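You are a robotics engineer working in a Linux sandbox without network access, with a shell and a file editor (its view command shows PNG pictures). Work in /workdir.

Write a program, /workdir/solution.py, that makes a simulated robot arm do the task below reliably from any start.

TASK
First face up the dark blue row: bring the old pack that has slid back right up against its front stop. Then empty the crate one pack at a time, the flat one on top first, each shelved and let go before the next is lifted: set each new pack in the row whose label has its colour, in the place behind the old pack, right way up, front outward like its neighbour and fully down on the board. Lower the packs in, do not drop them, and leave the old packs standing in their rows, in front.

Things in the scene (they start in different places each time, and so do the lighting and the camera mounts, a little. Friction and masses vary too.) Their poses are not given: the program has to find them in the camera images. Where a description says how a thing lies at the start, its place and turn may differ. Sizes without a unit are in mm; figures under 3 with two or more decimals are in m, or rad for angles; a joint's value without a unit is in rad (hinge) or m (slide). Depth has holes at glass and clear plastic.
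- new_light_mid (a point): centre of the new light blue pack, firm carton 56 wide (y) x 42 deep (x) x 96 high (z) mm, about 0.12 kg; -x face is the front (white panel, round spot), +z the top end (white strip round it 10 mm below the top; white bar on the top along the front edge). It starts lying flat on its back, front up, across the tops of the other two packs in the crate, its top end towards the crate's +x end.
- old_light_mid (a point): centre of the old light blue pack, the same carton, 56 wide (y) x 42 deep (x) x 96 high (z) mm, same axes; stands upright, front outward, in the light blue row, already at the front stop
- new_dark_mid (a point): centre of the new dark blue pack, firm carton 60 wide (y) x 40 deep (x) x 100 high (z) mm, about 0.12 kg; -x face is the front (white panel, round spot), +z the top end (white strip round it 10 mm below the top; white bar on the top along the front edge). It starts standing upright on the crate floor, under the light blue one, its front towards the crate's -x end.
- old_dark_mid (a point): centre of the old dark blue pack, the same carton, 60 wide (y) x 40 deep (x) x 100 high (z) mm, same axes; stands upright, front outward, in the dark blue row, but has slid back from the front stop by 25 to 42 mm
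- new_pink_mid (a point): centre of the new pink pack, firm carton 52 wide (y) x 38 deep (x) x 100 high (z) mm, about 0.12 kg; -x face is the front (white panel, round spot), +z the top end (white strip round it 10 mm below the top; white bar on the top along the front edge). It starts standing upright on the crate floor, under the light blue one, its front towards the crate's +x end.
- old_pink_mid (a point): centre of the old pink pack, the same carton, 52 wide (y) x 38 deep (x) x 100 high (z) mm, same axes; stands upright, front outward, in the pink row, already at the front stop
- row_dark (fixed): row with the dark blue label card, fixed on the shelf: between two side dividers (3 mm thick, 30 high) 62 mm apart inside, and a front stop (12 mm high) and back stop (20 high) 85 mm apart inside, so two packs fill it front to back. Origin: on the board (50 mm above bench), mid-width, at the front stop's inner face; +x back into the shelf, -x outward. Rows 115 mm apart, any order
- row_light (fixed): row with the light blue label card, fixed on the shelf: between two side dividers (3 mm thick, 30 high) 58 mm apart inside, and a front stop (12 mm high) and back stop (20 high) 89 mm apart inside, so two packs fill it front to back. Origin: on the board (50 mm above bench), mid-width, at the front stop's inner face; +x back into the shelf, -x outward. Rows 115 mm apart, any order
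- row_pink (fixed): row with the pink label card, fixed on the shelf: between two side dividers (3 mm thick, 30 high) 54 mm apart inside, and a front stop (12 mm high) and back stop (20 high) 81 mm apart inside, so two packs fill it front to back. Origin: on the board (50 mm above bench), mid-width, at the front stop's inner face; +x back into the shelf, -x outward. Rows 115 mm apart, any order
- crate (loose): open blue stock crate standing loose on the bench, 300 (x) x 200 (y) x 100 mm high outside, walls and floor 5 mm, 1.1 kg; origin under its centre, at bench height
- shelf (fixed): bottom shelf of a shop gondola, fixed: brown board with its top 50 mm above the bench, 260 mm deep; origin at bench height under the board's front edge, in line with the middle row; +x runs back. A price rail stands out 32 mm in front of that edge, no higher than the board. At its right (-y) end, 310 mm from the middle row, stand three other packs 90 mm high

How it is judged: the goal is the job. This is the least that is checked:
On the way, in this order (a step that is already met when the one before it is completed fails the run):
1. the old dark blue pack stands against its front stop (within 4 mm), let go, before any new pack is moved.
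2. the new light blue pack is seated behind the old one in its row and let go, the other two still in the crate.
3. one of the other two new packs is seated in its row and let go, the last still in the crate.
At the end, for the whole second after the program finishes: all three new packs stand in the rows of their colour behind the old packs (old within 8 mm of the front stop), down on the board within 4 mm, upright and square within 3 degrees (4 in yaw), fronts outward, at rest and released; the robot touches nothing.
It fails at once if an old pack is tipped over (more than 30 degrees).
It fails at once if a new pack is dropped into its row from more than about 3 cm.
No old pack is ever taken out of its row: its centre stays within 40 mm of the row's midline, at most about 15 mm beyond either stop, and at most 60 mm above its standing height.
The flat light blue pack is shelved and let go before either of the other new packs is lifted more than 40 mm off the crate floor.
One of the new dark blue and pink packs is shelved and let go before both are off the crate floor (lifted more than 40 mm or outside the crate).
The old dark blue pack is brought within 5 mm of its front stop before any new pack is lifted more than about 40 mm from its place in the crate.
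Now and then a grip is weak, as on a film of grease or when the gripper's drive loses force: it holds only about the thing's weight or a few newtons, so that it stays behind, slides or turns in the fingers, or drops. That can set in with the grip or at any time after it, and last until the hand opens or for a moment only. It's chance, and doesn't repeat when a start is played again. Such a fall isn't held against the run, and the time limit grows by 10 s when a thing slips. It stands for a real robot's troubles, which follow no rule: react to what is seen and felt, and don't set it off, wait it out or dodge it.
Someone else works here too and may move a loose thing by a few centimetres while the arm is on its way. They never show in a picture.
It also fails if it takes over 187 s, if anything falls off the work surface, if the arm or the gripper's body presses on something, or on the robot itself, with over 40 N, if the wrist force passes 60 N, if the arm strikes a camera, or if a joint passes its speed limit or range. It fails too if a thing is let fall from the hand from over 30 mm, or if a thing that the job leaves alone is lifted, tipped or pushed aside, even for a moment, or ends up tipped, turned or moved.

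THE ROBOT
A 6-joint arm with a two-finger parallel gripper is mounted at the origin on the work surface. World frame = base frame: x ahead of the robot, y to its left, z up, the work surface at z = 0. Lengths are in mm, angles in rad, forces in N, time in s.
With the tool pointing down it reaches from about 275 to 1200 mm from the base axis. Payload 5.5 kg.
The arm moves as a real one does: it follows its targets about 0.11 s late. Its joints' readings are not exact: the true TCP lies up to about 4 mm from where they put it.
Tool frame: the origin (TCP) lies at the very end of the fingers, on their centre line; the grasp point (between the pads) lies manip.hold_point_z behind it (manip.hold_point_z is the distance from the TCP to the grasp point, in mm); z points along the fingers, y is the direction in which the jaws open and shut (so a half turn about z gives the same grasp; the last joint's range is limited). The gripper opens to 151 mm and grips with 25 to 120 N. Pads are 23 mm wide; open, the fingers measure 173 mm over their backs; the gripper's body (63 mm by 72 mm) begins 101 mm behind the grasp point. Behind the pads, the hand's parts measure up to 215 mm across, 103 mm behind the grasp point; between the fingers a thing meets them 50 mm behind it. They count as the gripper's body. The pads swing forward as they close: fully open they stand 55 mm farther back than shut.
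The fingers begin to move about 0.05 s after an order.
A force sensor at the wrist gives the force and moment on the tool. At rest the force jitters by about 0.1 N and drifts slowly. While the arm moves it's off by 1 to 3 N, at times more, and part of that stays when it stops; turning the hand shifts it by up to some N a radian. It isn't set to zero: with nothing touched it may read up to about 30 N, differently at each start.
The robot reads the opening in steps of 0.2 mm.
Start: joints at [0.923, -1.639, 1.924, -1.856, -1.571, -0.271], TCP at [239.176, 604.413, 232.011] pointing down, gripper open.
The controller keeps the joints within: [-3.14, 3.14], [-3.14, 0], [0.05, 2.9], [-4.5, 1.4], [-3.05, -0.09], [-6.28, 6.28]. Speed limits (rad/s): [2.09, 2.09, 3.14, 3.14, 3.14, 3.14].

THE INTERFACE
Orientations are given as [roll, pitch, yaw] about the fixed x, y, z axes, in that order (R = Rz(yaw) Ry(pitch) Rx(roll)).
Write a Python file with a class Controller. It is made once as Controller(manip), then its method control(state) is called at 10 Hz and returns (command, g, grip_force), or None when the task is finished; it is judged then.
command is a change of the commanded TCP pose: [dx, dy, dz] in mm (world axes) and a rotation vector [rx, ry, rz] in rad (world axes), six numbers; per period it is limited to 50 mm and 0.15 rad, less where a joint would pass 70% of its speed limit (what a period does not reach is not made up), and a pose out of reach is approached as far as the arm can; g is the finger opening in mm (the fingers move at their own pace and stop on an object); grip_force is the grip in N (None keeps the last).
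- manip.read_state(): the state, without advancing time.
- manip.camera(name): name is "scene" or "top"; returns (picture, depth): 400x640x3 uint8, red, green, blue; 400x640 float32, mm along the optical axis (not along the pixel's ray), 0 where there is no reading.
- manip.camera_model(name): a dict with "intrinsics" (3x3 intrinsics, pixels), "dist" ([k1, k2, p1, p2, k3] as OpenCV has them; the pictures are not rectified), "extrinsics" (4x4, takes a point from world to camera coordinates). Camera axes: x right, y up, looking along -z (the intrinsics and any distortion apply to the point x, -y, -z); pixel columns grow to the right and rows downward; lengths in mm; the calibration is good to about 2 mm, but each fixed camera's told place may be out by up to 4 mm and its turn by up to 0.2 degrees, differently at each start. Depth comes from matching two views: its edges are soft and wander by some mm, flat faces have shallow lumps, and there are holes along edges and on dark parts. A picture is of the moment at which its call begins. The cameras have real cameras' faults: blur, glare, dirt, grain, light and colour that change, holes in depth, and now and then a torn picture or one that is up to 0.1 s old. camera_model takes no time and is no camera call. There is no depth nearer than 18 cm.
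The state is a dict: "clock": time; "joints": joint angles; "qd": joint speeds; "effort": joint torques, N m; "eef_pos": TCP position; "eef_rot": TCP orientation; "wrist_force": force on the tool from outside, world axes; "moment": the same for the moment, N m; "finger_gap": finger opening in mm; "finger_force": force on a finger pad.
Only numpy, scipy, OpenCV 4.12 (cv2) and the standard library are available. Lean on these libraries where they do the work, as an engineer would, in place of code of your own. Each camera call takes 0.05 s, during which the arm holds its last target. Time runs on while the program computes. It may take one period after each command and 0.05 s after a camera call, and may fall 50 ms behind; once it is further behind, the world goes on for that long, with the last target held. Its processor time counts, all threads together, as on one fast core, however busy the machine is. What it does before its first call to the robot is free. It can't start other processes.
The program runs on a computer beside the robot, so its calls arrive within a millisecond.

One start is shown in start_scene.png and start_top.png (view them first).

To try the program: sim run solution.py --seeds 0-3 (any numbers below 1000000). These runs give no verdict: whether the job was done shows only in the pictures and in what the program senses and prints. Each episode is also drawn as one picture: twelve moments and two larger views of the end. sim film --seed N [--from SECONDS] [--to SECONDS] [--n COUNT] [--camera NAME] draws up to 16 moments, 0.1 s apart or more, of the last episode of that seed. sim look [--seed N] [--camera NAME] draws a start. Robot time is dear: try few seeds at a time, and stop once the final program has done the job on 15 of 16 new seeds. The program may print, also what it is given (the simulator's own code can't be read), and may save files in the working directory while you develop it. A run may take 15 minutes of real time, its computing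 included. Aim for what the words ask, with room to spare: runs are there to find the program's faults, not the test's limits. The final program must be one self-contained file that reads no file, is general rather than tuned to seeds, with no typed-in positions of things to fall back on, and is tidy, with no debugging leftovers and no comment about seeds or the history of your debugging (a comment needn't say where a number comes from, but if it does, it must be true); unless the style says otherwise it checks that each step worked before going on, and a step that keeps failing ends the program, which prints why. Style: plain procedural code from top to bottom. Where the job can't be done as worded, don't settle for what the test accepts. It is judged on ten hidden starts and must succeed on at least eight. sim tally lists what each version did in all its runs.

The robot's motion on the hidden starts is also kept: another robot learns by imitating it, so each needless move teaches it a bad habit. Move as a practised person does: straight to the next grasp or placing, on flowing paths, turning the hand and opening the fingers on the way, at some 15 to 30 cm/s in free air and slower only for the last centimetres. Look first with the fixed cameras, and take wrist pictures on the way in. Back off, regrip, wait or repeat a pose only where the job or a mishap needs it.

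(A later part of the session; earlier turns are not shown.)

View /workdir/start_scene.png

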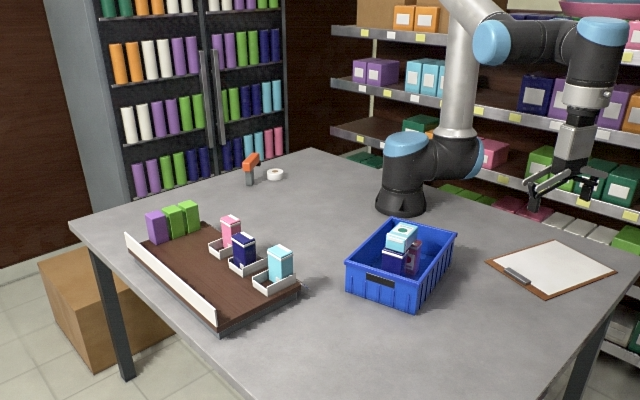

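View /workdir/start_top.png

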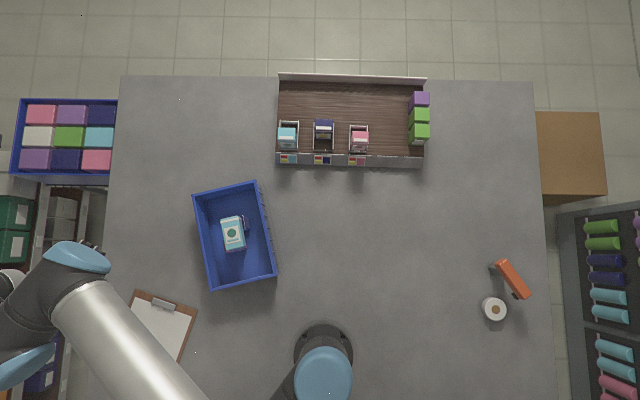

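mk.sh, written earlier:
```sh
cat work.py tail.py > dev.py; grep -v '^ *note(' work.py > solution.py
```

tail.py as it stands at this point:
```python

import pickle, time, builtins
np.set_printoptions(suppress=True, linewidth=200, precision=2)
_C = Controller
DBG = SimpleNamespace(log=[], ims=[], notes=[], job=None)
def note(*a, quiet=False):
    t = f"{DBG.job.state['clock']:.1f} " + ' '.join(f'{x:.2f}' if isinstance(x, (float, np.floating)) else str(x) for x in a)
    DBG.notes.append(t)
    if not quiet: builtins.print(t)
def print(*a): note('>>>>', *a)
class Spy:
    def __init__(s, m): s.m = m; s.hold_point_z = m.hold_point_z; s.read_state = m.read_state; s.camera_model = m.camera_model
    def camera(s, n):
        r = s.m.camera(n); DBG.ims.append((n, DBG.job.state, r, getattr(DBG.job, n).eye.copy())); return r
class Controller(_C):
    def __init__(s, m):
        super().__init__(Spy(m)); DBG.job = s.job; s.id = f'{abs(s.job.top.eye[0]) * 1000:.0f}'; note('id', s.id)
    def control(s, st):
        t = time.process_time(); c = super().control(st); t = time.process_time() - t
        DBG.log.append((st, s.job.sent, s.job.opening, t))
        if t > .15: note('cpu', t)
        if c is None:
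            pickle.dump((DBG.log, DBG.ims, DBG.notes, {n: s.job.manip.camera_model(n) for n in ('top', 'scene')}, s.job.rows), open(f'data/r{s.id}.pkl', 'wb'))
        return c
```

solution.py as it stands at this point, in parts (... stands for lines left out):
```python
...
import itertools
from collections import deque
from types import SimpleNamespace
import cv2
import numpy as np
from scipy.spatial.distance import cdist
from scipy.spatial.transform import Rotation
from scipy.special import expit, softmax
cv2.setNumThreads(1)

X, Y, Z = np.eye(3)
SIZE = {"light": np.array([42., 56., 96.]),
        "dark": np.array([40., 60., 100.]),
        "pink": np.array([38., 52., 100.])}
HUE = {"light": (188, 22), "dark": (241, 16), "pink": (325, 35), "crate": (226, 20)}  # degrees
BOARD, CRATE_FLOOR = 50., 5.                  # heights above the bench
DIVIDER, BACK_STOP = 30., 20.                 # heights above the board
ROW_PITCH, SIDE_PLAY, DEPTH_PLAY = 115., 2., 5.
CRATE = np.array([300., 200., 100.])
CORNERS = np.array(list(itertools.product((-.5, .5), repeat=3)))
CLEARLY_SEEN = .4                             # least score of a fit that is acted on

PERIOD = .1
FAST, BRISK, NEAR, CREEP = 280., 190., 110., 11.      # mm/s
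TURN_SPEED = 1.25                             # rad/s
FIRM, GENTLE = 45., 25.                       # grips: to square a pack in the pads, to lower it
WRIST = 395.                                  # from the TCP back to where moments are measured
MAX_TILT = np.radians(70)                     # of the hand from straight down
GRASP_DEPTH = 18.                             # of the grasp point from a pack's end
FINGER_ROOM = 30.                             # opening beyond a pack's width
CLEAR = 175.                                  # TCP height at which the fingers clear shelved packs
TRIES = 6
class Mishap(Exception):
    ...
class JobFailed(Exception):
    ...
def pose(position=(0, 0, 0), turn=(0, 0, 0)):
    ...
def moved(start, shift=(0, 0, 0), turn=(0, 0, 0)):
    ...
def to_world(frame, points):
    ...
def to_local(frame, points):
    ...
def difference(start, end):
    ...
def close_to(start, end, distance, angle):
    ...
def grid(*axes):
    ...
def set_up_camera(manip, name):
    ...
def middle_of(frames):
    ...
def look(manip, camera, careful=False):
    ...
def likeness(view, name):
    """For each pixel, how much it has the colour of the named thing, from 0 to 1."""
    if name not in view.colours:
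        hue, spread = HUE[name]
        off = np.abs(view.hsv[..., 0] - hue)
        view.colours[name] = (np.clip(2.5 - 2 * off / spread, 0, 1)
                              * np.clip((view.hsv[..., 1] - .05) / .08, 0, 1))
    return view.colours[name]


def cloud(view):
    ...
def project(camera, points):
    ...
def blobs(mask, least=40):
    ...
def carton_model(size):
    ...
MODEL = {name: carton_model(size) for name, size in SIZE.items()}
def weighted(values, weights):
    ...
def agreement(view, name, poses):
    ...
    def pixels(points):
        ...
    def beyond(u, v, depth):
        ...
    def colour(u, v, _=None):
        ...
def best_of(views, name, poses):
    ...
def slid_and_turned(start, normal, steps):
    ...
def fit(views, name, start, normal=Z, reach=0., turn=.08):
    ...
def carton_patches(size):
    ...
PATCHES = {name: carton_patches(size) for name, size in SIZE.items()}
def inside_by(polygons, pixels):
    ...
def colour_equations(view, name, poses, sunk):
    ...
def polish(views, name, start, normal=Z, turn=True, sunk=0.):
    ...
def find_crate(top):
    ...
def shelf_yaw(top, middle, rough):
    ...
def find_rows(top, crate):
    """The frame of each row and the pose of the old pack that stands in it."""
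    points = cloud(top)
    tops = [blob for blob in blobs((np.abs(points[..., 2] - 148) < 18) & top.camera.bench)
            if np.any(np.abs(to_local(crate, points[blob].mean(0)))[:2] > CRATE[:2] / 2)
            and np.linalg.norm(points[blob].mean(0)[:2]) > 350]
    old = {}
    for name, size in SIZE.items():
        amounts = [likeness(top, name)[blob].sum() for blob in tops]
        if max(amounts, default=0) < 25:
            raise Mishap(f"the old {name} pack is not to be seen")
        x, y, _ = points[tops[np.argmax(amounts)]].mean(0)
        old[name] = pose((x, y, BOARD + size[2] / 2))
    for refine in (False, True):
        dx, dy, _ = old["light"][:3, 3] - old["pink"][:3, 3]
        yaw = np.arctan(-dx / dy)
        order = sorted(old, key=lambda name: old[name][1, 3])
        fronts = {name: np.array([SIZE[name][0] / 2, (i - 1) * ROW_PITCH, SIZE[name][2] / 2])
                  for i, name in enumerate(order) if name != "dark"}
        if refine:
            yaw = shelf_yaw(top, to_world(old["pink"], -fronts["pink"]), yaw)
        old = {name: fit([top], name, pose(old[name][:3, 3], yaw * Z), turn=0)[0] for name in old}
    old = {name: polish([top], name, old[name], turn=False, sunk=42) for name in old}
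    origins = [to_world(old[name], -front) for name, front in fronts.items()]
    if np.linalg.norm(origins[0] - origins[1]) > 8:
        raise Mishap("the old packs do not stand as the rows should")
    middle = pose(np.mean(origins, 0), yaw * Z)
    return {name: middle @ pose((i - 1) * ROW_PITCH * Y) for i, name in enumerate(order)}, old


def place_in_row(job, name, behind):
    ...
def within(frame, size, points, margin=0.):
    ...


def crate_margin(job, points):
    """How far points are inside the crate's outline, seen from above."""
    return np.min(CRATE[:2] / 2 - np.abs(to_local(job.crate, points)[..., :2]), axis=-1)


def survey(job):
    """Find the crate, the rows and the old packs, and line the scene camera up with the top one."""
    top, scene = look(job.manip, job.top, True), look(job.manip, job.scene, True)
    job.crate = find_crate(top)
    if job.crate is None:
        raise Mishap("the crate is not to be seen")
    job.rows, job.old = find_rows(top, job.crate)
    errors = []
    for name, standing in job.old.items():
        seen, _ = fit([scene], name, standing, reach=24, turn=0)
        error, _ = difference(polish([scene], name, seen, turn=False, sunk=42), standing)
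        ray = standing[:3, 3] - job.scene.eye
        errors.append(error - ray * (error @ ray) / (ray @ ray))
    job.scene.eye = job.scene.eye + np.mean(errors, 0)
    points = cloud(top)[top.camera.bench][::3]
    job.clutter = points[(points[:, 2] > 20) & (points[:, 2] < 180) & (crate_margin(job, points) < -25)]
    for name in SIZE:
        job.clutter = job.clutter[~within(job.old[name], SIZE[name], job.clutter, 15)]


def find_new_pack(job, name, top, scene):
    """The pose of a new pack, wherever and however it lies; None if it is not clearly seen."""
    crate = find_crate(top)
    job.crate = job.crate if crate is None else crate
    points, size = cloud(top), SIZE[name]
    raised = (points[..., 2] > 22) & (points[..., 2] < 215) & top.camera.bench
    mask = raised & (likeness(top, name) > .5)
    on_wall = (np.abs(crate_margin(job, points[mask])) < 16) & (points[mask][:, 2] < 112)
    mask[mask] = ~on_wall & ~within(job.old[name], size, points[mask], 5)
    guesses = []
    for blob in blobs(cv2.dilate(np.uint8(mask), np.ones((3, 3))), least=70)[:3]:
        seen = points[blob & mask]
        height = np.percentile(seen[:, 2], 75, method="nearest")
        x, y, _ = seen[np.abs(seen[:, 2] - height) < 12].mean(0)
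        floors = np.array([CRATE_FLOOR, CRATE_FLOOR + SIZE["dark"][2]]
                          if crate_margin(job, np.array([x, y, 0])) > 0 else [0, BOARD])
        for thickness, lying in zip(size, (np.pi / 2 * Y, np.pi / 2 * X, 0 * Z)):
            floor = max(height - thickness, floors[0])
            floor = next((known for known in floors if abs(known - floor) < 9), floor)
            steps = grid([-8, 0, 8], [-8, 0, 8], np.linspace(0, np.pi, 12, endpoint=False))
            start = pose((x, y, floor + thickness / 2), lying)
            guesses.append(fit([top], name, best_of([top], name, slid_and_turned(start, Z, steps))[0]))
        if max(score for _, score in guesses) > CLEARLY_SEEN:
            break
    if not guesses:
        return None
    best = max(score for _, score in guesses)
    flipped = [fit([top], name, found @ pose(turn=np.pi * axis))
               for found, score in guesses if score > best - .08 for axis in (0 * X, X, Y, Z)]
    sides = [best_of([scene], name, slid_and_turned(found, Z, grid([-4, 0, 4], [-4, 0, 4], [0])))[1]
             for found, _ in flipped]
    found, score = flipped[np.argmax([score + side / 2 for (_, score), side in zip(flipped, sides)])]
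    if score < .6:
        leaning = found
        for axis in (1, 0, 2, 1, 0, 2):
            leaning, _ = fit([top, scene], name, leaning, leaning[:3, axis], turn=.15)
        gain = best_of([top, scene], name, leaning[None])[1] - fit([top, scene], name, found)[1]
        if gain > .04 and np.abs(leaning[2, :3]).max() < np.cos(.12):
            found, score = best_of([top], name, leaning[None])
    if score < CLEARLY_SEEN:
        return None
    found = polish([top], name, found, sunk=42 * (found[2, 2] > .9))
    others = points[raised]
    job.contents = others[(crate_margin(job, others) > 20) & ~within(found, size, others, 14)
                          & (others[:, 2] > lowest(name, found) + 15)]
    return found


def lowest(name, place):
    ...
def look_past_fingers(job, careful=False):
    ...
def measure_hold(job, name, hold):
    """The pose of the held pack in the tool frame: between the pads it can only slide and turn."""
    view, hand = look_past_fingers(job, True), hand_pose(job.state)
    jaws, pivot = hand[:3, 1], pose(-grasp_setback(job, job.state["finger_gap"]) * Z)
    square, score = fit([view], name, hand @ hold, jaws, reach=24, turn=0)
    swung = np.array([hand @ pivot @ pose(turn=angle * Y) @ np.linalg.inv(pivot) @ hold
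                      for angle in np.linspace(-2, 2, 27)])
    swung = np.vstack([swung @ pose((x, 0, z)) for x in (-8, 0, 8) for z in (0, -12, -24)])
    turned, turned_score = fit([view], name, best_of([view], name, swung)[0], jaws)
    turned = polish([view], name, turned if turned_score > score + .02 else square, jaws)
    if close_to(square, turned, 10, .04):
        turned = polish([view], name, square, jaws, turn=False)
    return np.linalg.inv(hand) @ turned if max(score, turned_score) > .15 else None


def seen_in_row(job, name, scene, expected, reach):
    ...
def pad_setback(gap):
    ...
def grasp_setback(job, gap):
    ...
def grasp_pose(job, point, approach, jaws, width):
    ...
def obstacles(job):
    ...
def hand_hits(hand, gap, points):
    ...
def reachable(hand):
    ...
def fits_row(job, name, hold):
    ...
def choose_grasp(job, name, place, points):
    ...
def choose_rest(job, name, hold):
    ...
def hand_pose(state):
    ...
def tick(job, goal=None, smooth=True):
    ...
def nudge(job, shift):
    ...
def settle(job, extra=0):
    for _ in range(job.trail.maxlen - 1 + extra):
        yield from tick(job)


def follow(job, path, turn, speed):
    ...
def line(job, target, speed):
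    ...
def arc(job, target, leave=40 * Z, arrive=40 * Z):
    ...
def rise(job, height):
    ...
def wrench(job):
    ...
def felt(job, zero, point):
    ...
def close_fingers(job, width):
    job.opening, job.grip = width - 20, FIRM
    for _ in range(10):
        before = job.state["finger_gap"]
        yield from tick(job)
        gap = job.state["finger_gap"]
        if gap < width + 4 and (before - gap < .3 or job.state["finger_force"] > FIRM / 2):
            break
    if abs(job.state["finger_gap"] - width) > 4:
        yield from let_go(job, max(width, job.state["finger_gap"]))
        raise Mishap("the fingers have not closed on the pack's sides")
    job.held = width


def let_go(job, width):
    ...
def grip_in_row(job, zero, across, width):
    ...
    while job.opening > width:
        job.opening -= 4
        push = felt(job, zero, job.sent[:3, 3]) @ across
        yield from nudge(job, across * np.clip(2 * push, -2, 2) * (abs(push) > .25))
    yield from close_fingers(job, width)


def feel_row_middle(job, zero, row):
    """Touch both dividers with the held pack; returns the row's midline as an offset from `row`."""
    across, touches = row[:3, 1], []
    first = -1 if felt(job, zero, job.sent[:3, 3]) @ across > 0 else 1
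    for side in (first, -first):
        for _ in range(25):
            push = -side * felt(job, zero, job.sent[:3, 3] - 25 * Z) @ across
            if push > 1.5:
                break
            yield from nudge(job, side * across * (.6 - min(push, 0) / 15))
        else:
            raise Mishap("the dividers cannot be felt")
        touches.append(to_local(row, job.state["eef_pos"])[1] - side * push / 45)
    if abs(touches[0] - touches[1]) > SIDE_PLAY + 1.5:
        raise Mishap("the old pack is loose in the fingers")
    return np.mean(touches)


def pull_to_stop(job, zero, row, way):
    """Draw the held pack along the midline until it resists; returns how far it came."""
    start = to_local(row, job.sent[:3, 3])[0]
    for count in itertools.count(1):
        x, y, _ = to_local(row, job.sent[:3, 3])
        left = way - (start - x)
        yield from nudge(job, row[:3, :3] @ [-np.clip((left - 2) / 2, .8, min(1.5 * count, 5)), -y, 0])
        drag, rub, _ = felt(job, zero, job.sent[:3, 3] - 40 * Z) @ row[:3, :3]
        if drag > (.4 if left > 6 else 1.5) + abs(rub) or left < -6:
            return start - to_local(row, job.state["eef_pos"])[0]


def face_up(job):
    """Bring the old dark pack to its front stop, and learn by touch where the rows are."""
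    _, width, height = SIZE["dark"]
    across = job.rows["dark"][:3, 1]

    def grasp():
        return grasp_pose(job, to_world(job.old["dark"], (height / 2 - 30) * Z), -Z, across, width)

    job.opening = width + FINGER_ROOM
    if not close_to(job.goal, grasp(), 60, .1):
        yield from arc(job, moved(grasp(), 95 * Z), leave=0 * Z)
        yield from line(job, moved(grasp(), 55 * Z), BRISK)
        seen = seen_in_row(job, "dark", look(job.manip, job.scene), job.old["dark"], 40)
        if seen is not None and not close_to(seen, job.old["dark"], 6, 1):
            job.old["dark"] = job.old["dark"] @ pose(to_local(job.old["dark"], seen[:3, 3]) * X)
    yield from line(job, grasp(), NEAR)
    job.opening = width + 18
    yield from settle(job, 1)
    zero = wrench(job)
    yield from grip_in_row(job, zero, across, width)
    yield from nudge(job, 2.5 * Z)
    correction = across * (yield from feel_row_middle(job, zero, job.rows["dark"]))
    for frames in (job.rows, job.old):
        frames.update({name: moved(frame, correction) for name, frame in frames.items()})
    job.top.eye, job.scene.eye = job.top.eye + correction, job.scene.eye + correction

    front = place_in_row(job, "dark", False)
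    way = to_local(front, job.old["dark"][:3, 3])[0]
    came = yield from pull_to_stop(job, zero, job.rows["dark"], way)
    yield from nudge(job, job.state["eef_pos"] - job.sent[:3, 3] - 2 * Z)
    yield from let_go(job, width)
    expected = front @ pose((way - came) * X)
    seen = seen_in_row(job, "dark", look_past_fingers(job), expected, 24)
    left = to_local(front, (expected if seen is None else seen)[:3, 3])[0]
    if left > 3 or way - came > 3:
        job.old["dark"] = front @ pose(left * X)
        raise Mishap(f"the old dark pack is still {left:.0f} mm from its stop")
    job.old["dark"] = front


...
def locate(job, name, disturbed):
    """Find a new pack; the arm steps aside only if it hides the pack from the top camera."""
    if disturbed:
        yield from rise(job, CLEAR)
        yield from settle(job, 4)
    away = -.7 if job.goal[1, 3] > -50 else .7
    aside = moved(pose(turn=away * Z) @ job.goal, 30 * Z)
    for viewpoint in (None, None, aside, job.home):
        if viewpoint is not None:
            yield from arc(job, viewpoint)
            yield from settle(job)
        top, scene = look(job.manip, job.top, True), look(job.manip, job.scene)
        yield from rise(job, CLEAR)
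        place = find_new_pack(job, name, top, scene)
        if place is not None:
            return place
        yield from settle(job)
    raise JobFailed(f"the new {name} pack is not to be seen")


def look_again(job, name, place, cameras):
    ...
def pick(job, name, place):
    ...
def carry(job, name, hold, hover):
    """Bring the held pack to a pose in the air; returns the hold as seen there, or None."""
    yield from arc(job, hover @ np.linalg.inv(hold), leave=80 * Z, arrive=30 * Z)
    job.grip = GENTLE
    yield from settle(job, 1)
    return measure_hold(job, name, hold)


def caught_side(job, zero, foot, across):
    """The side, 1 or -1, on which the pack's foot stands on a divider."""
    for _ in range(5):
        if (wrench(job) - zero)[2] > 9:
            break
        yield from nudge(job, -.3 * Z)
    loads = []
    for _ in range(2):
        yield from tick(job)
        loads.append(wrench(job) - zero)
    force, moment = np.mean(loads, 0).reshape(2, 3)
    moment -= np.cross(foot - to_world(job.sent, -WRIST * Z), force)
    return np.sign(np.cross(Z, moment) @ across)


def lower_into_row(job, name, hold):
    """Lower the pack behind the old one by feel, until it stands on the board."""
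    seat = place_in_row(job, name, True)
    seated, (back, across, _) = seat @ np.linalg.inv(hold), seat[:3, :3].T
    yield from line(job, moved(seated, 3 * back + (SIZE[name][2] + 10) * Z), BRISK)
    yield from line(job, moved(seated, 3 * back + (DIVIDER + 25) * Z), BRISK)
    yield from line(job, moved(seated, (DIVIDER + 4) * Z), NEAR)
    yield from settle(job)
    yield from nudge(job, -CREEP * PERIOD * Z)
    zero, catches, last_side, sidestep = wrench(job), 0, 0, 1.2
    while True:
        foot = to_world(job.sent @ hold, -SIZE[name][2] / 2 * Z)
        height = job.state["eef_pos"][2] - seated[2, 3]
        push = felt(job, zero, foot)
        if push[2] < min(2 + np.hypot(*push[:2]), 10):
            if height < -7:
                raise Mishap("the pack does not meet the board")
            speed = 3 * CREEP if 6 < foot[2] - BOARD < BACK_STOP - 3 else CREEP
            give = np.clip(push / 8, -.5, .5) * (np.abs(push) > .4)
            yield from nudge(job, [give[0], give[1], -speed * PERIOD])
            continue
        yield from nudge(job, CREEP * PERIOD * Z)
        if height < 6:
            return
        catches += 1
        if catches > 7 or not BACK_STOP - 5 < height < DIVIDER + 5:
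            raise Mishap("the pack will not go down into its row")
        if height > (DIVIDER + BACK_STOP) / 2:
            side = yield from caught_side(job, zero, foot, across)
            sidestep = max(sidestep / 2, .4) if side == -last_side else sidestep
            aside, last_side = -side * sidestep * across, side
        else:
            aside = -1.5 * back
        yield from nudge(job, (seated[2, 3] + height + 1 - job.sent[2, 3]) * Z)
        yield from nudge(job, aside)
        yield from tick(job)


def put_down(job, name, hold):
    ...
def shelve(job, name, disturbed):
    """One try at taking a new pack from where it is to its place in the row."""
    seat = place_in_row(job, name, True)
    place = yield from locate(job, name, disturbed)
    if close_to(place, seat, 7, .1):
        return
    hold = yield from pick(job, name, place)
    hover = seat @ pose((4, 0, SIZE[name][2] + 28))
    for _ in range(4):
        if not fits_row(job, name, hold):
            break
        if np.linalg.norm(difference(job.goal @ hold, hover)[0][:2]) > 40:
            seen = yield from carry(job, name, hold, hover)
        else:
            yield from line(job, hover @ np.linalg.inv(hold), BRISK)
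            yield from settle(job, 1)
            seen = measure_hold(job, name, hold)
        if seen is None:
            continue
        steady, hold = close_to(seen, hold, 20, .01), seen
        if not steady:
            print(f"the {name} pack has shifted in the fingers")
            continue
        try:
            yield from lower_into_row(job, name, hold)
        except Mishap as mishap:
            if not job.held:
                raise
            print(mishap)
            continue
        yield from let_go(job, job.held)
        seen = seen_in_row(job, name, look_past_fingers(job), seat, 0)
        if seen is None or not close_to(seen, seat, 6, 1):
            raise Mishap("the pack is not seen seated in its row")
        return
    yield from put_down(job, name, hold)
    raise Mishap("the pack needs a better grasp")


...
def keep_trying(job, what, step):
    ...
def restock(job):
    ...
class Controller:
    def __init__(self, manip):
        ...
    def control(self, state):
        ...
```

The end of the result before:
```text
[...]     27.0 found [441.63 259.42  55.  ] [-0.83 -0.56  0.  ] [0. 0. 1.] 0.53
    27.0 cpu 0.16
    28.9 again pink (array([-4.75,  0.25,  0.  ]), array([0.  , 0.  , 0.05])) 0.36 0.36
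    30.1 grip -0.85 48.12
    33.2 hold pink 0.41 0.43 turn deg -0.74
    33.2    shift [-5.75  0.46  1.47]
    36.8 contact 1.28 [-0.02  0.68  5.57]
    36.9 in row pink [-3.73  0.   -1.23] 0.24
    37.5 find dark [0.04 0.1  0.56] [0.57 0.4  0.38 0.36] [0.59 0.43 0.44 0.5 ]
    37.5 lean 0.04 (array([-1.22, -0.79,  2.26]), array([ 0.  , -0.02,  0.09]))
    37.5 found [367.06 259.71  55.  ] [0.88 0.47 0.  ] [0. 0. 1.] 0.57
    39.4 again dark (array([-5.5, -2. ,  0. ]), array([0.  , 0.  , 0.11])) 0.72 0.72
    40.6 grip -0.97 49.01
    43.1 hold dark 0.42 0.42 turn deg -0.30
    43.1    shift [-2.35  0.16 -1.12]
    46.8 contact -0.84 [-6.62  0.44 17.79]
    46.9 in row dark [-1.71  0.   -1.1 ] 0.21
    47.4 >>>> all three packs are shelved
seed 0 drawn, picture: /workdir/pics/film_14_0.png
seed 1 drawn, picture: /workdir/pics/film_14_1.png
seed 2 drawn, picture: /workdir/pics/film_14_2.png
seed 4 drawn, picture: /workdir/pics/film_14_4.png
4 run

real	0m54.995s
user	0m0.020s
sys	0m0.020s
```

```bash
cd /workdir; sim film --seed 4 --from 10.5 --to 22.5 --n 6 --camera top; sim film --seed 4 --from 10 --to 12.5 --n 6 --camera scene; ls -t pics | head -3
```

```text
picture: /workdir/pics/part_0_4.png
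picture: /workdir/pics/part_1_4.png
part_1_4.png
part_0_4.png
film_14_4.png
```

View /workdir/pics/part_0_4.png

```bash
cd /workdir; cat > t3.py <<'E'
import pickle,sys,t1
from work import *
out=[]
for id,t in(('306647',18.7),('319909',20.5)):
    log,ims,notes,mod,rows=pickle.load(open(f'data/r{id}.pkl','rb'))
    L=[x for x in ims if x[0]=='top' and abs(x[1]['clock']-t)<.3]
    m=SimpleNamespace(camera_model=lambda n:mod[n],camera=lambda n:L.pop()[2])
    c=set_up_camera(m,'top');c.eye=L[0][3];v=look(m,c,True);cr=find_crate(v)
    u,w=np.int32(project(c,cr[:3,3]+50*Z)[0]);s=np.s_[w-40:w+40,u-40:u+40]
    z=cv2.applyColorMap(np.uint8(np.clip(cloud(v)[s][...,2]*2,0,255)),cv2.COLORMAP_TURBO)
    out.append(np.hstack([np.clip(v.picture[s][...,::-1]*150,0,255),np.dstack([likeness(v,n)[s] for n in('dark','light','pink')])*255,z]))
cv2.imwrite('t.png',cv2.resize(np.uint8(np.vstack(out)),None,fx=6,fy=6,interpolation=cv2.INTER_NEAREST))
E
python3 t3.py
```

View /workdir/t.png

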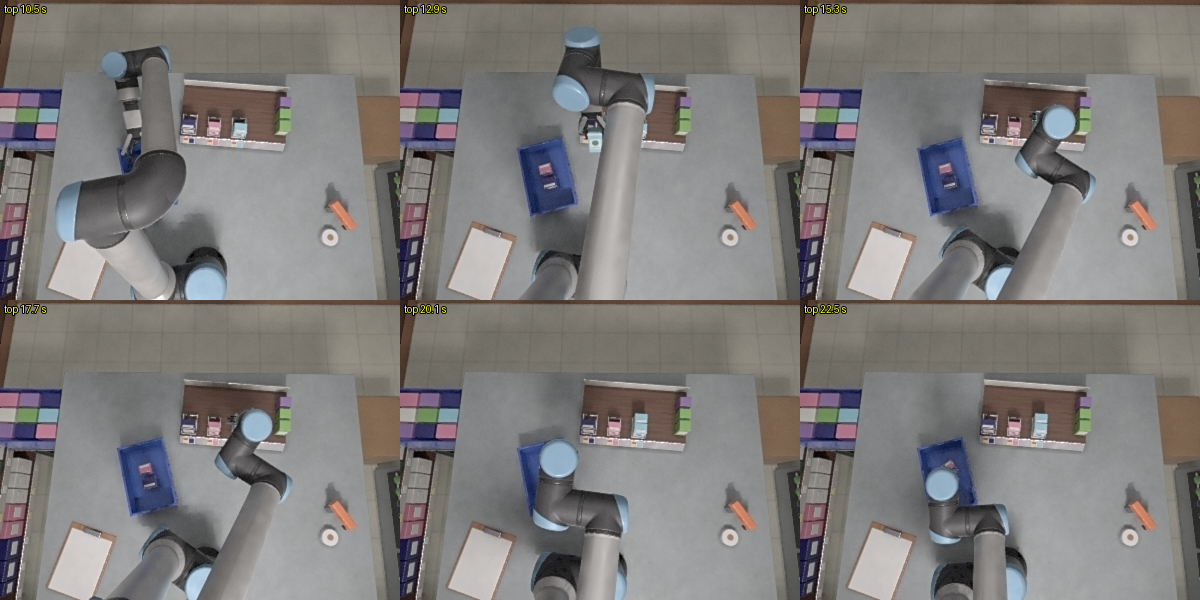

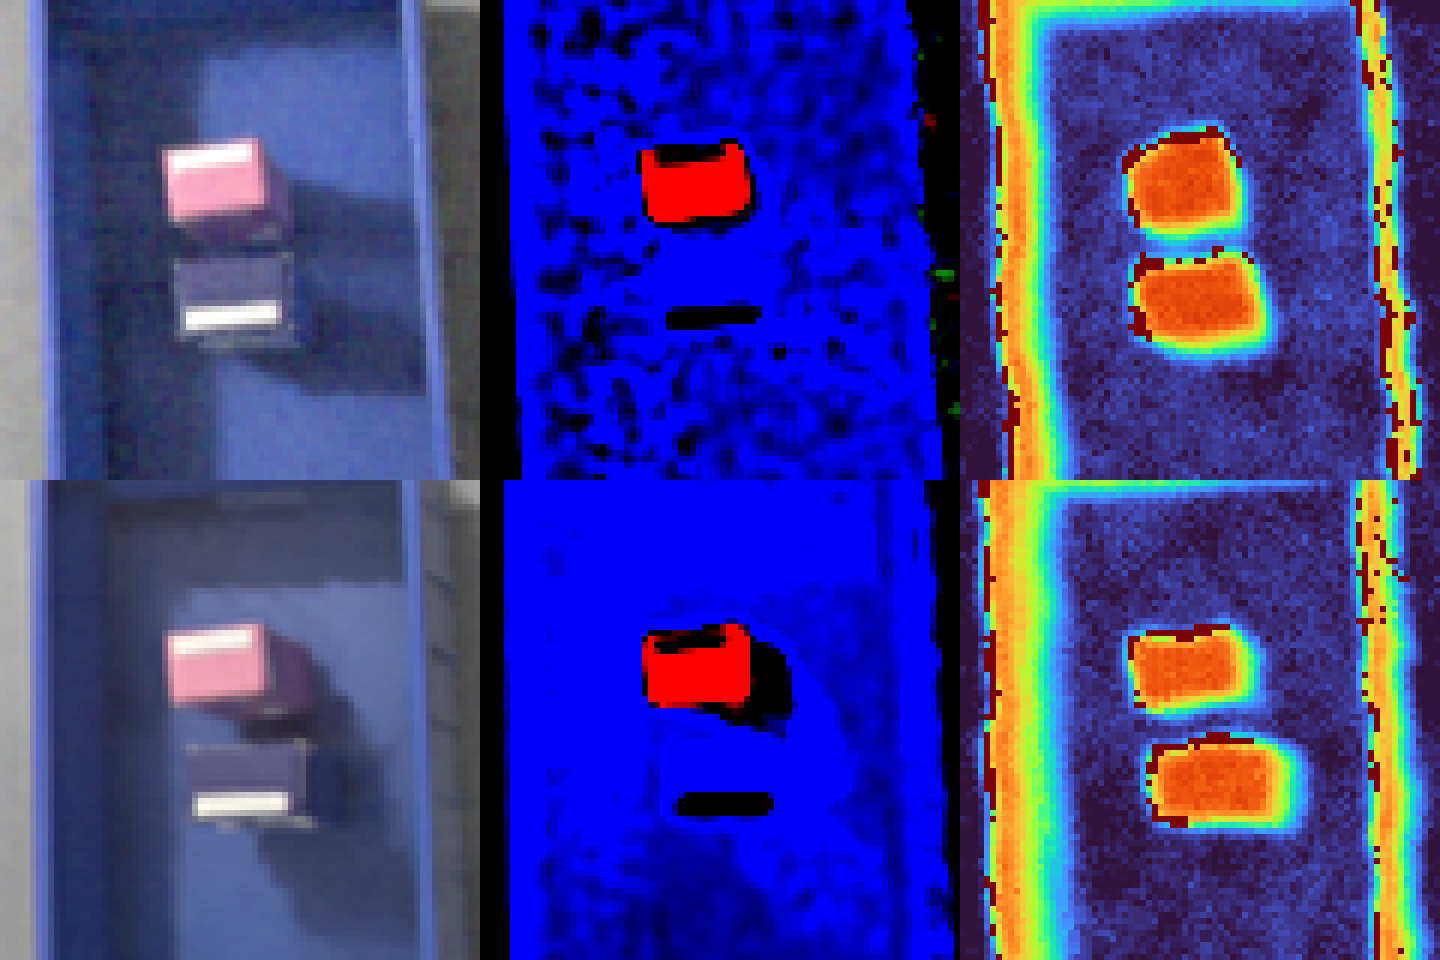

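```bash
cd /workdir; cat > ed.py <<'E'
import re
class Ed:
    def __init__(s,f='work.py'): s.f=f;s.s=open(f).read()
    def r(s,a,b):
        assert s.s.count(a)==1,(s.s.count(a),a); s.s=s.s.replace(a,b)
    def between(s,a,b,new):
        i=s.s.index(a);j=s.s.index(b,i);s.s=s.s[:i]+new+s.s[j:]
    def fn(s,name,new):
        i=s.s.index(f'def {name}(');j=s.s.index('\n\n\n',i);s.s=s.s[:i]+new.strip('\n')+s.s[j:]
    def w(s): open(s.f,'w').write(s.s)
E
python3 - <<'E'
from ed import *
e=Ed()
e.between('HUE = {','BOARD, CRATE_FLOOR','''HUE = {"light": (160, 188, 212), "dark": (222, 241, 260),      # least, usual, most, in degrees
       "pink": (268, 335, 370), "crate": (205, 226, 248)}
''')
e.between('        hue, spread = HUE','                              * np.clip((view.hsv','''        least, _, most = HUE[name]
        inside = np.minimum(view.hsv[..., 0] - least, most - view.hsv[..., 0])
        view.colours[name] = (np.clip(.5 + inside / 12, 0, 1)
''')
e.r('''        amounts = [likeness(top, name)[blob].sum() for blob in tops]
''','''        coloured = likeness(top, name) * (np.abs(top.hsv[..., 0] - HUE[name][1]) < 16)
        if name == "dark":
            coloured *= top.picture[..., 0] < .75
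        amounts = [coloured[blob].sum() for blob in tops]
''')
e.r('''    job.scene.eye = job.scene.eye + np.mean(errors, 0)
''','''    error = np.mean(errors, 0)
    job.scene.eye = job.scene.eye + error
    sideways = np.cross(Z, ray) / np.linalg.norm(ray[:2])
    shift_all_seen(job, -sideways * (error @ sideways) / 2)       # each camera takes half the blame
''')
e.r('def survey(job):','''def shift_all_seen(job, shift):
    """Correct where the cameras, and the rows seen by them, lie with respect to the robot."""
    for frames in (job.rows, job.old):
        frames.update({name: moved(frame, shift) for name, frame in frames.items()})
    job.top.eye, job.scene.eye = job.top.eye + shift, job.scene.eye + shift


def survey(job):''')
e.between('    if score < .6:\n','    if score < CLEARLY_SEEN','''    leaning = tilted_to_depth(name, found, points[raised])
    note('lean', difference(found, leaning))
    if not close_to(found, leaning, np.inf, .2):
        for axis in (1, 0, 2, 1, 0, 2):
            leaning, _ = fit([top, scene], name, leaning, leaning[:3, axis])
        found, score = best_of([top], name, np.array([found, leaning]))
''')
e.r('def find_new_pack(','''def tilted_to_depth(name, level, points):
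    """A level pose, tilted to the slope that the depth points show on the pack's upper face."""
    upward = level[2, :3].round()
    face = moved(level, np.abs(upward) @ SIZE[name] / 2 * Z)
    points = points[within(face, np.where(upward, 60, SIZE[name] - 16), points)] - face[:3, 3]
    if len(points) < 20:
        return level
    along_x, along_y, lift = np.linalg.lstsq(np.c_[points[:, :2], np.ones(len(points))], points[:, 2])[0]
    return moved(face, lift * Z, np.arctan([along_y, -along_x, 0])) @ np.linalg.inv(face) @ level


def find_new_pack(''')
e.r("close_to(square, turned, 10, .04)","close_to(square, turned, 10, .055)")
e.fn('feel_row_middle','''
def feel_row_middle(job, zero, row):
    """Touch both dividers with the held pack; returns the row's midline as an offset from `row`."""
    across, touches = row[:3, 1], []

    def push():
        return felt(job, zero, job.sent[:3, 3] - 25 * Z) @ across

    for _ in range(20):
        if abs(push()) < 4:
            break
        yield from nudge(job, across * push() / 25)
    first = -1 if push() > 0 else 1
    for side in (first, -first):
        for _ in range(20):
            if -side * push() > 1.2:
                break
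            yield from nudge(job, .6 * side * across)
        touches.append(to_local(row, job.state["eef_pos"])[1] + push() / PAD_STIFFNESS)
    note('touch', np.array(touches), abs(touches[0] - touches[1]), job.state["finger_gap"])
    if abs(abs(touches[0] - touches[1]) - SIDE_PLAY) > 1.2:
        raise Mishap("the old pack is not held firm and square")
    return np.mean(touches)
''')
e.r("TRIES = 6","PAD_STIFFNESS = 45.                           # N/mm, sideways on a held pack\nTRIES = 6")
e.r('''    job.opening = width + 18
    yield from settle(job, 1)
''','''    yield from settle(job)
    job.opening = width + 22
    yield from tick(job)
''')
e.between('    correction = across *','\n    front = place','''    yield from tick(job)
    shift_all_seen(job, across * (yield from feel_row_middle(job, zero, job.rows["dark"])))
''')
e.r("np.clip((left - 2) / 2, .8,","np.clip(left / 2, 1,")
e.r("or left < -6:","or left < -7:")
e.fn('caught_side','''
def sink(job, zero, hold, name):
    """Creep down, giving way sideways, until the pack's foot bears on something.

    Returns the foot's height above the board and where, from its middle, it bears.
    """
    def foot(hand):
        return to_world(hand @ hold, -SIZE[name][2] / 2 * Z)

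    bearing = 0
    while True:
        height = foot(hand_pose(job.state))[2] - BOARD
        push = felt(job, zero, foot(job.sent))
        note('  low', round(height, 1), job.sent[:2, 3], push, quiet=True)
        load = push[2] - np.hypot(*push[:2])
        bearing = bearing + 1 if load > 1.8 else 0
        if load > 5 or push[2] > 12 or bearing > 3:
            break
        if height < -7:
            raise Mishap("the pack does not meet the board")
        free = 6 < foot(job.sent)[2] - BOARD < BACK_STOP - 3
        speed = CREEP * (.3 if bearing else 3 if free else 1)
        give = np.clip(push / 10, -.5, .5) * (np.abs(push) > .4) * (not bearing)
        yield from nudge(job, [give[0], give[1], -speed * PERIOD])
    first = wrench(job)
    yield from nudge(job, min(push[2] / 12, 1.2) * Z)
    force, moment = ((first + wrench(job)) / 2 - zero).reshape(2, 3)
    moment -= np.cross(foot(job.sent) - to_world(job.sent, -WRIST * Z), force)
    note('contact', height, force, np.cross(Z, moment) / force[2])
    return height, np.cross(Z, moment) / max(force[2], 1)
''')
e.fn('lower_into_row','''
def lower_into_row(job, name, hold):
    """Lower the pack behind the old one, stepping off a divider or the back stop if it catches."""
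    seat = place_in_row(job, name, True)
    back, across, _ = seat[:3, :3].T
    seated = moved(seat, -back) @ np.linalg.inv(hold)     # the old pack yields, the stop does not
    yield from line(job, moved(seated, 4 * back + (DIVIDER + 25) * Z), BRISK)
    yield from line(job, moved(seated, (DIVIDER + 4) * Z), NEAR)
    yield from settle(job)
    yield from nudge(job, -CREEP * PERIOD * Z)
    last_side, sidestep = 0, 1.2
    for _ in range(8):
        height, bears = yield from sink(job, wrench(job), hold, name)
        if height < 6:
            shift_all_seen(job, across * (difference(seated, job.sent)[0] @ across) / 2)
            return
        if not BACK_STOP - 5 < height < DIVIDER + 5:
            break
        aside = -1.5 * back
        if height > (DIVIDER + BACK_STOP) / 2:
            side = np.sign(bears @ across)
            sidestep = max(sidestep / 2, .5) if side == -last_side else sidestep
            aside, last_side = -side * sidestep * across, side
        yield from nudge(job, (seated[2, 3] + height + 1.2 - job.sent[2, 3]) * Z)
        yield from nudge(job, aside)
        yield from tick(job)
    raise Mishap("the pack will not go down into its row")
''')
e.r("close_to(seen, seat, 6, 1)","close_to(seen, seat, 9, 1)")
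e.r("hover = seat @ pose((4, 0,","hover = seat @ pose((8, 0,")
e.w()
e=Ed('tail.py')
e.r("DBG.ims.append((n, DBG.job.state, r, getattr(DBG.job, n).eye.copy())); return r","f = f'data/i{DBG.id}_{len(DBG.ims)}.pkl'; pickle.dump(r, open(f, 'wb')); DBG.ims.append((n, DBG.job.state, f, getattr(DBG.job, n).eye.copy())); return r")
e.r("note('id', s.id)","note('id', s.id); DBG.id = s.id")
e.r("s.job.rows), open","(s.job.rows, s.job.old, DBG.calls)), open")
e.r("notes=[],","notes=[], calls=[],")
e.s+='''
_mh = measure_hold
def measure_hold(job, name, hold):
    k = len(DBG.ims); r = _mh(job, name, hold); DBG.calls.append(('hold', k, name, hold, r)); return r
_la = look_again
def look_again(job, name, place, *a):
    k = len(DBG.ims); r = _la(job, name, place, *a); DBG.calls.append(('again', k, name, place, r)); return r
_fn = find_new_pack
def find_new_pack(job, name, *a):
    k = len(DBG.ims) - 4; r = _fn(job, name, *a); DBG.calls.append(('find', k, name, None, r)); return r
'''
e.w()
open('probe.py','w').write('''
_low = lower_into_row
def lower_into_row(job, name, hold):
    yield from _low(job, name, hold)
    row = job.rows[name]; seated = place_in_row(job, name, True) @ np.linalg.inv(hold)
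    yield from nudge(job, 2.5 * Z); yield from settle(job); zero = wrench(job); home = job.sent; out = []
    for d in (row[:3, 0], row[:3, 1], -row[:3, 1]):
        for _ in range(25):
            if -felt(job, zero, job.sent[:3, 3] - 50 * Z) @ d > 1: break
            yield from nudge(job, .5 * d)
        out.append((job.state['eef_pos'] - seated[:3, 3]) @ d)
        yield from tick(job, home, smooth=False); yield from settle(job)
    note('ROOM back,left,right', name, np.array(out))
    yield from nudge(job, -2.5 * Z); yield from tick(job)
''')
E
sh mk.sh; cat dev.py probe.py > devp.py; sim run devp.py --seeds 1,4,5,6 2>&1 | cut -c1-170
```

```text
seed 1: ran (52.31 s, 0.11 s of it while the program computed)
  peaks (forces smoothed over 0.04 s; joint_speed as a share of its limit): {'wrist_N': 25.52, 'joint_speed': 0.5}
  printed:
    0.0 id 296971
    0.0 scene err [-7.07  1.8   4.05 -6.97  3.42  2.11 -6.07  1.31  4.25]
    0.0 cpu 0.26
    3.5 in row dark [ 0.4  -0.    1.89] 0.55
    5.3 grip -0.73 44.32
    6.2 touch [ -8.66 -10.77] 2.11 59.27
    7.3 pull 26.94 -1.02 2.84 0.20
    7.5 in row dark [ 0.53 -0.    2.05] 0.37
    8.2 find light [0.71 0.41 0.29] [0.71 0.51 0.45 0.6 ] [0.41 0.43 0.4  0.38]
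    8.2 lean (array([-0.06,  0.11,  0.81]), array([ 0.01,  0.  , -0.  ]))
    8.2 found [538.95 361.84 126.  ] [ 0.  0. -1.] [0.98 0.18 0.  ] 0.71
    10.0 again light (array([ 0. , -2.5,  0. ]), array([ 0.,  0., -0.])) 0.20 0.20
    11.2 grip -0.79 47.29
    14.4 hold light 0.48 0.49 turn deg -0.53
    14.4    shift [ 0.4   0.03 -2.86]
    18.1 contact -1.10 [-1.73  2.04  9.23] [  3.43 -38.53   0.  ]
    21.2 ROOM back,left,right light [2.16 1.46 0.72]
    21.5 in row light [-1.22  0.   -0.69] 0.36
    22.1 find pink [ 0.19  0.11  0.28 -0.09  0.02  0.36  0.04  0.08  0.06] [0.28 0.33 0.27 0.23 0.36 0.41 0.42 0.48] [0.24 0.31 0.32 0.3  0.29 0.29 0.34 0.36]
    22.1 lean (array([1.51, 0.11, 1.58]), array([ 0.  , -0.03,  0.  ]))
    22.1 found [570.4 361.2  55. ] [-0.97 -0.23  0.  ] [0. 0. 1.] 0.48
    22.1 cpu 0.15
    24.7 again pink (array([-1.5, -3.5,  0. ]), array([0.  , 0.  , 0.03])) 0.46 0.46
    26.0 grip -0.85 47.24
    29.5 hold pink 0.46 0.48 turn deg 0.92
    29.5    shift [-1.54 -0.09 -0.51]
    33.1 contact -0.33 [-1.91  1.05 11.92] [  3.22 -12.46   0.  ]
    36.1 ROOM back,left,right pink [1.27 1.24 1.09]
    36.4 in row pink [-2.67  0.   -0.34] 0.32
    37.1 find dark [0.11 0.2  0.62] [0.62 0.48 0.42 0.4 ] [0.66 0.5  0.49 0.55]
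    37.1 lean (array([-4.22,  3.09,  1.39]), array([ 0.06,  0.08, -0.  ]))
    37.1 found [504.97 371.36  55.  ] [0.99 0.17 0.  ] [0. 0. 1.] 0.62
    39.4 again dark (array([-2.25, -2.75,  0.  ]), array([0.  , 0.  , 0.02])) 0.71 0.71
    40.6 grip -0.97 49.12
    43.4 hold dark 0.38 0.39 turn deg 0.75
    43.4    shift [1.98 0.14 0.45]
    47.0 contact 0.61 [-3.55  1.23 17.53] [ 4.93 11.46 -0.  ]
    49.9 ROOM back,left,right dark [1.2  1.42 0.78]
    50.2 in row dark [-2.3  -0.    0.08] 0.37
    50.6 >>>> all three packs are shelved
seed 4: ran (26.53 s, 0.08 s of it while the program computed)
  peaks (forces smoothed over 0.04 s; joint_speed as a share of its limit): {'wrist_N': 12.31, 'joint_speed': 0.45}
  printed:
    0.0 id 297617
    0.0 scene err [-2.94  0.84  1.87 -1.16  0.89  0.01 -3.75  3.19 -0.65]
    0.0 cpu 0.23
    3.2 in row dark [-1.76  0.   -0.04] 0.37
    4.9 grip -0.73 47.00
    6.2 touch [-2.66 -0.53] 2.13 59.27
    6.4 pull 39.88 38.38 0.51 -0.07
    6.6 in row dark [-3.72  0.   -0.99] 0.22
    6.6 >>>> facing up: the old dark pack is still 35 mm from its stop
    7.9 grip -0.73 46.99
    9.2 touch [ 1.41 -0.94] 2.35 59.75
    11.1 pull 34.63 -7.59 0.44 -0.00
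    11.3 in row dark [ 4.68 -0.   -1.3 ] 0.33
    12.0 find light [0.72 0.49 0.35] [0.72 0.55 0.51 0.66] [0.42 0.38 0.37 0.38]
    12.0 lean (array([-0.48,  0.79, -0.72]), array([0.04, 0.02, 0.  ]))
    12.0 found [399.91 261.64 126.  ] [ 0.  0. -1.] [0.98 0.18 0.  ] 0.72
    13.3 again light (array([-7. , -2.5,  0. ]), array([0. , 0. , 0.1])) 0.18 0.18
    14.5 grip -0.79 47.63
    17.2 hold light 0.46 0.46 turn deg -0.83
    17.2    shift [-2.55  0.18  2.76]
    20.8 contact 0.36 [-1.94  1.37 11.89] [  2.98 -21.72   0.  ]
    23.9 ROOM back,left,right light [2.09 0.85 1.26]
    24.2 in row light [-3.33 -0.   -2.1 ] 0.24
    24.8 find pink [0.26 0.1  0.41] [0.41 0.43 0.39 0.34] [0.33 0.36 0.38 0.33]
    24.8 lean (array([-1.12, -1.43,  1.4 ]), array([-0.03,  0.02,  0.  ]))
    24.8 found [ 731.24 -351.01   89.31] [ 1.   -0.03  0.  ] [-0. -0. -1.] 0.43
    24.8 >>>> stopped: the hand cannot get at the pink pack
seed 5: ran (3.5 s)
  peaks (forces smoothed over 0.04 s; joint_speed as a share of its limit): {'wrist_N': 0.04, 'joint_speed': 0.0}
  printed:
    0.0 id 305885
    0.0 >>>> looking: the old light pack is not to be seen
    0.0 >>>> looking: the old light pack is not to be seen
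    0.0 >>>> looking: the old light pack is not to be seen
    0.0 >>>> looking: the old light pack is not to be seen
    0.0 >>>> looking: the old light pack is not to be seen
    0.0 >>>> looking: the old light pack is not to be seen
    0.0 >>>> stopped: looking has failed 6 times
    0.0 cpu 0.52
seed 6: ran (23.9 s, 0.1 s of it while the program computed)
  peaks (forces smoothed over 0.04 s; joint_speed as a share of its limit): {'wrist_N': 12.92, 'joint_speed': 0.36}
  printed:
    0.0 id 333936
    0.0 scene err [-2.96  0.36  3.18 -4.17  2.98  0.63 -4.41  3.14  1.39]
    0.0 cpu 0.23
    3.4 in row dark [0.95 0.   1.44] 0.38
    5.2 grip -0.73 47.02
    6.3 touch [ 0.54 -1.53] 2.07 59.03
    7.5 pull 27.89 -0.89 2.77 0.16
    7.7 in row dark [-0.51  0.    0.16] 0.27
    8.4 find light [0.82 0.56 0.41] [0.82 0.64 0.65 0.79] [0.44 0.41 0.4  0.39]
    8.4 lean (array([-0.01,  0.15, -1.83]), array([0.01, 0.  , 0.  ]))
    8.4 found [335.66 364.59 126.  ] [ 0.  0. -1.] [1.   0.05 0.  ] 0.82
    10.4 again light (array([0.  , 0.75, 0.  ]), array([0., 0., 0.])) 0.33 0.33
    11.6 grip -0.79 47.68
    14.6 hold light 0.46 0.46 turn deg 0.28
    14.6    shift [ 2.09 -0.04  4.43]
    18.1 contact 1.49 [-1.28  1.84 12.42] [ -7.2  -25.86   0.  ]
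    21.2 ROOM back,left,right light [2.74 0.88 1.15]
    21.6 in row light [-6.26  0.   -2.41] 0.27
    22.2 find pink [0.3  0.12 0.43] [0.43 0.45 0.43 0.4 ] [0.38 0.4  0.42 0.38]
    22.2 lean (array([ 5.24, -3.99,  2.39]), array([-0.08, -0.11, -0.  ]))
    22.2 found [ 615.33 -390.98   90.26] [1.   0.03 0.  ] [ 0. -0. -1.] 0.45
    22.2 >>>> stopped: the hand cannot get at the pink pack
seed 1 drawn, picture: /workdir/pics/film_18_1.png
seed 4 drawn, picture: /workdir/pics/film_18_4.png
seed 5 drawn, picture: /workdir/pics/film_18_5.png
seed 6 drawn, picture: /workdir/pics/film_18_6.png
4 run
```

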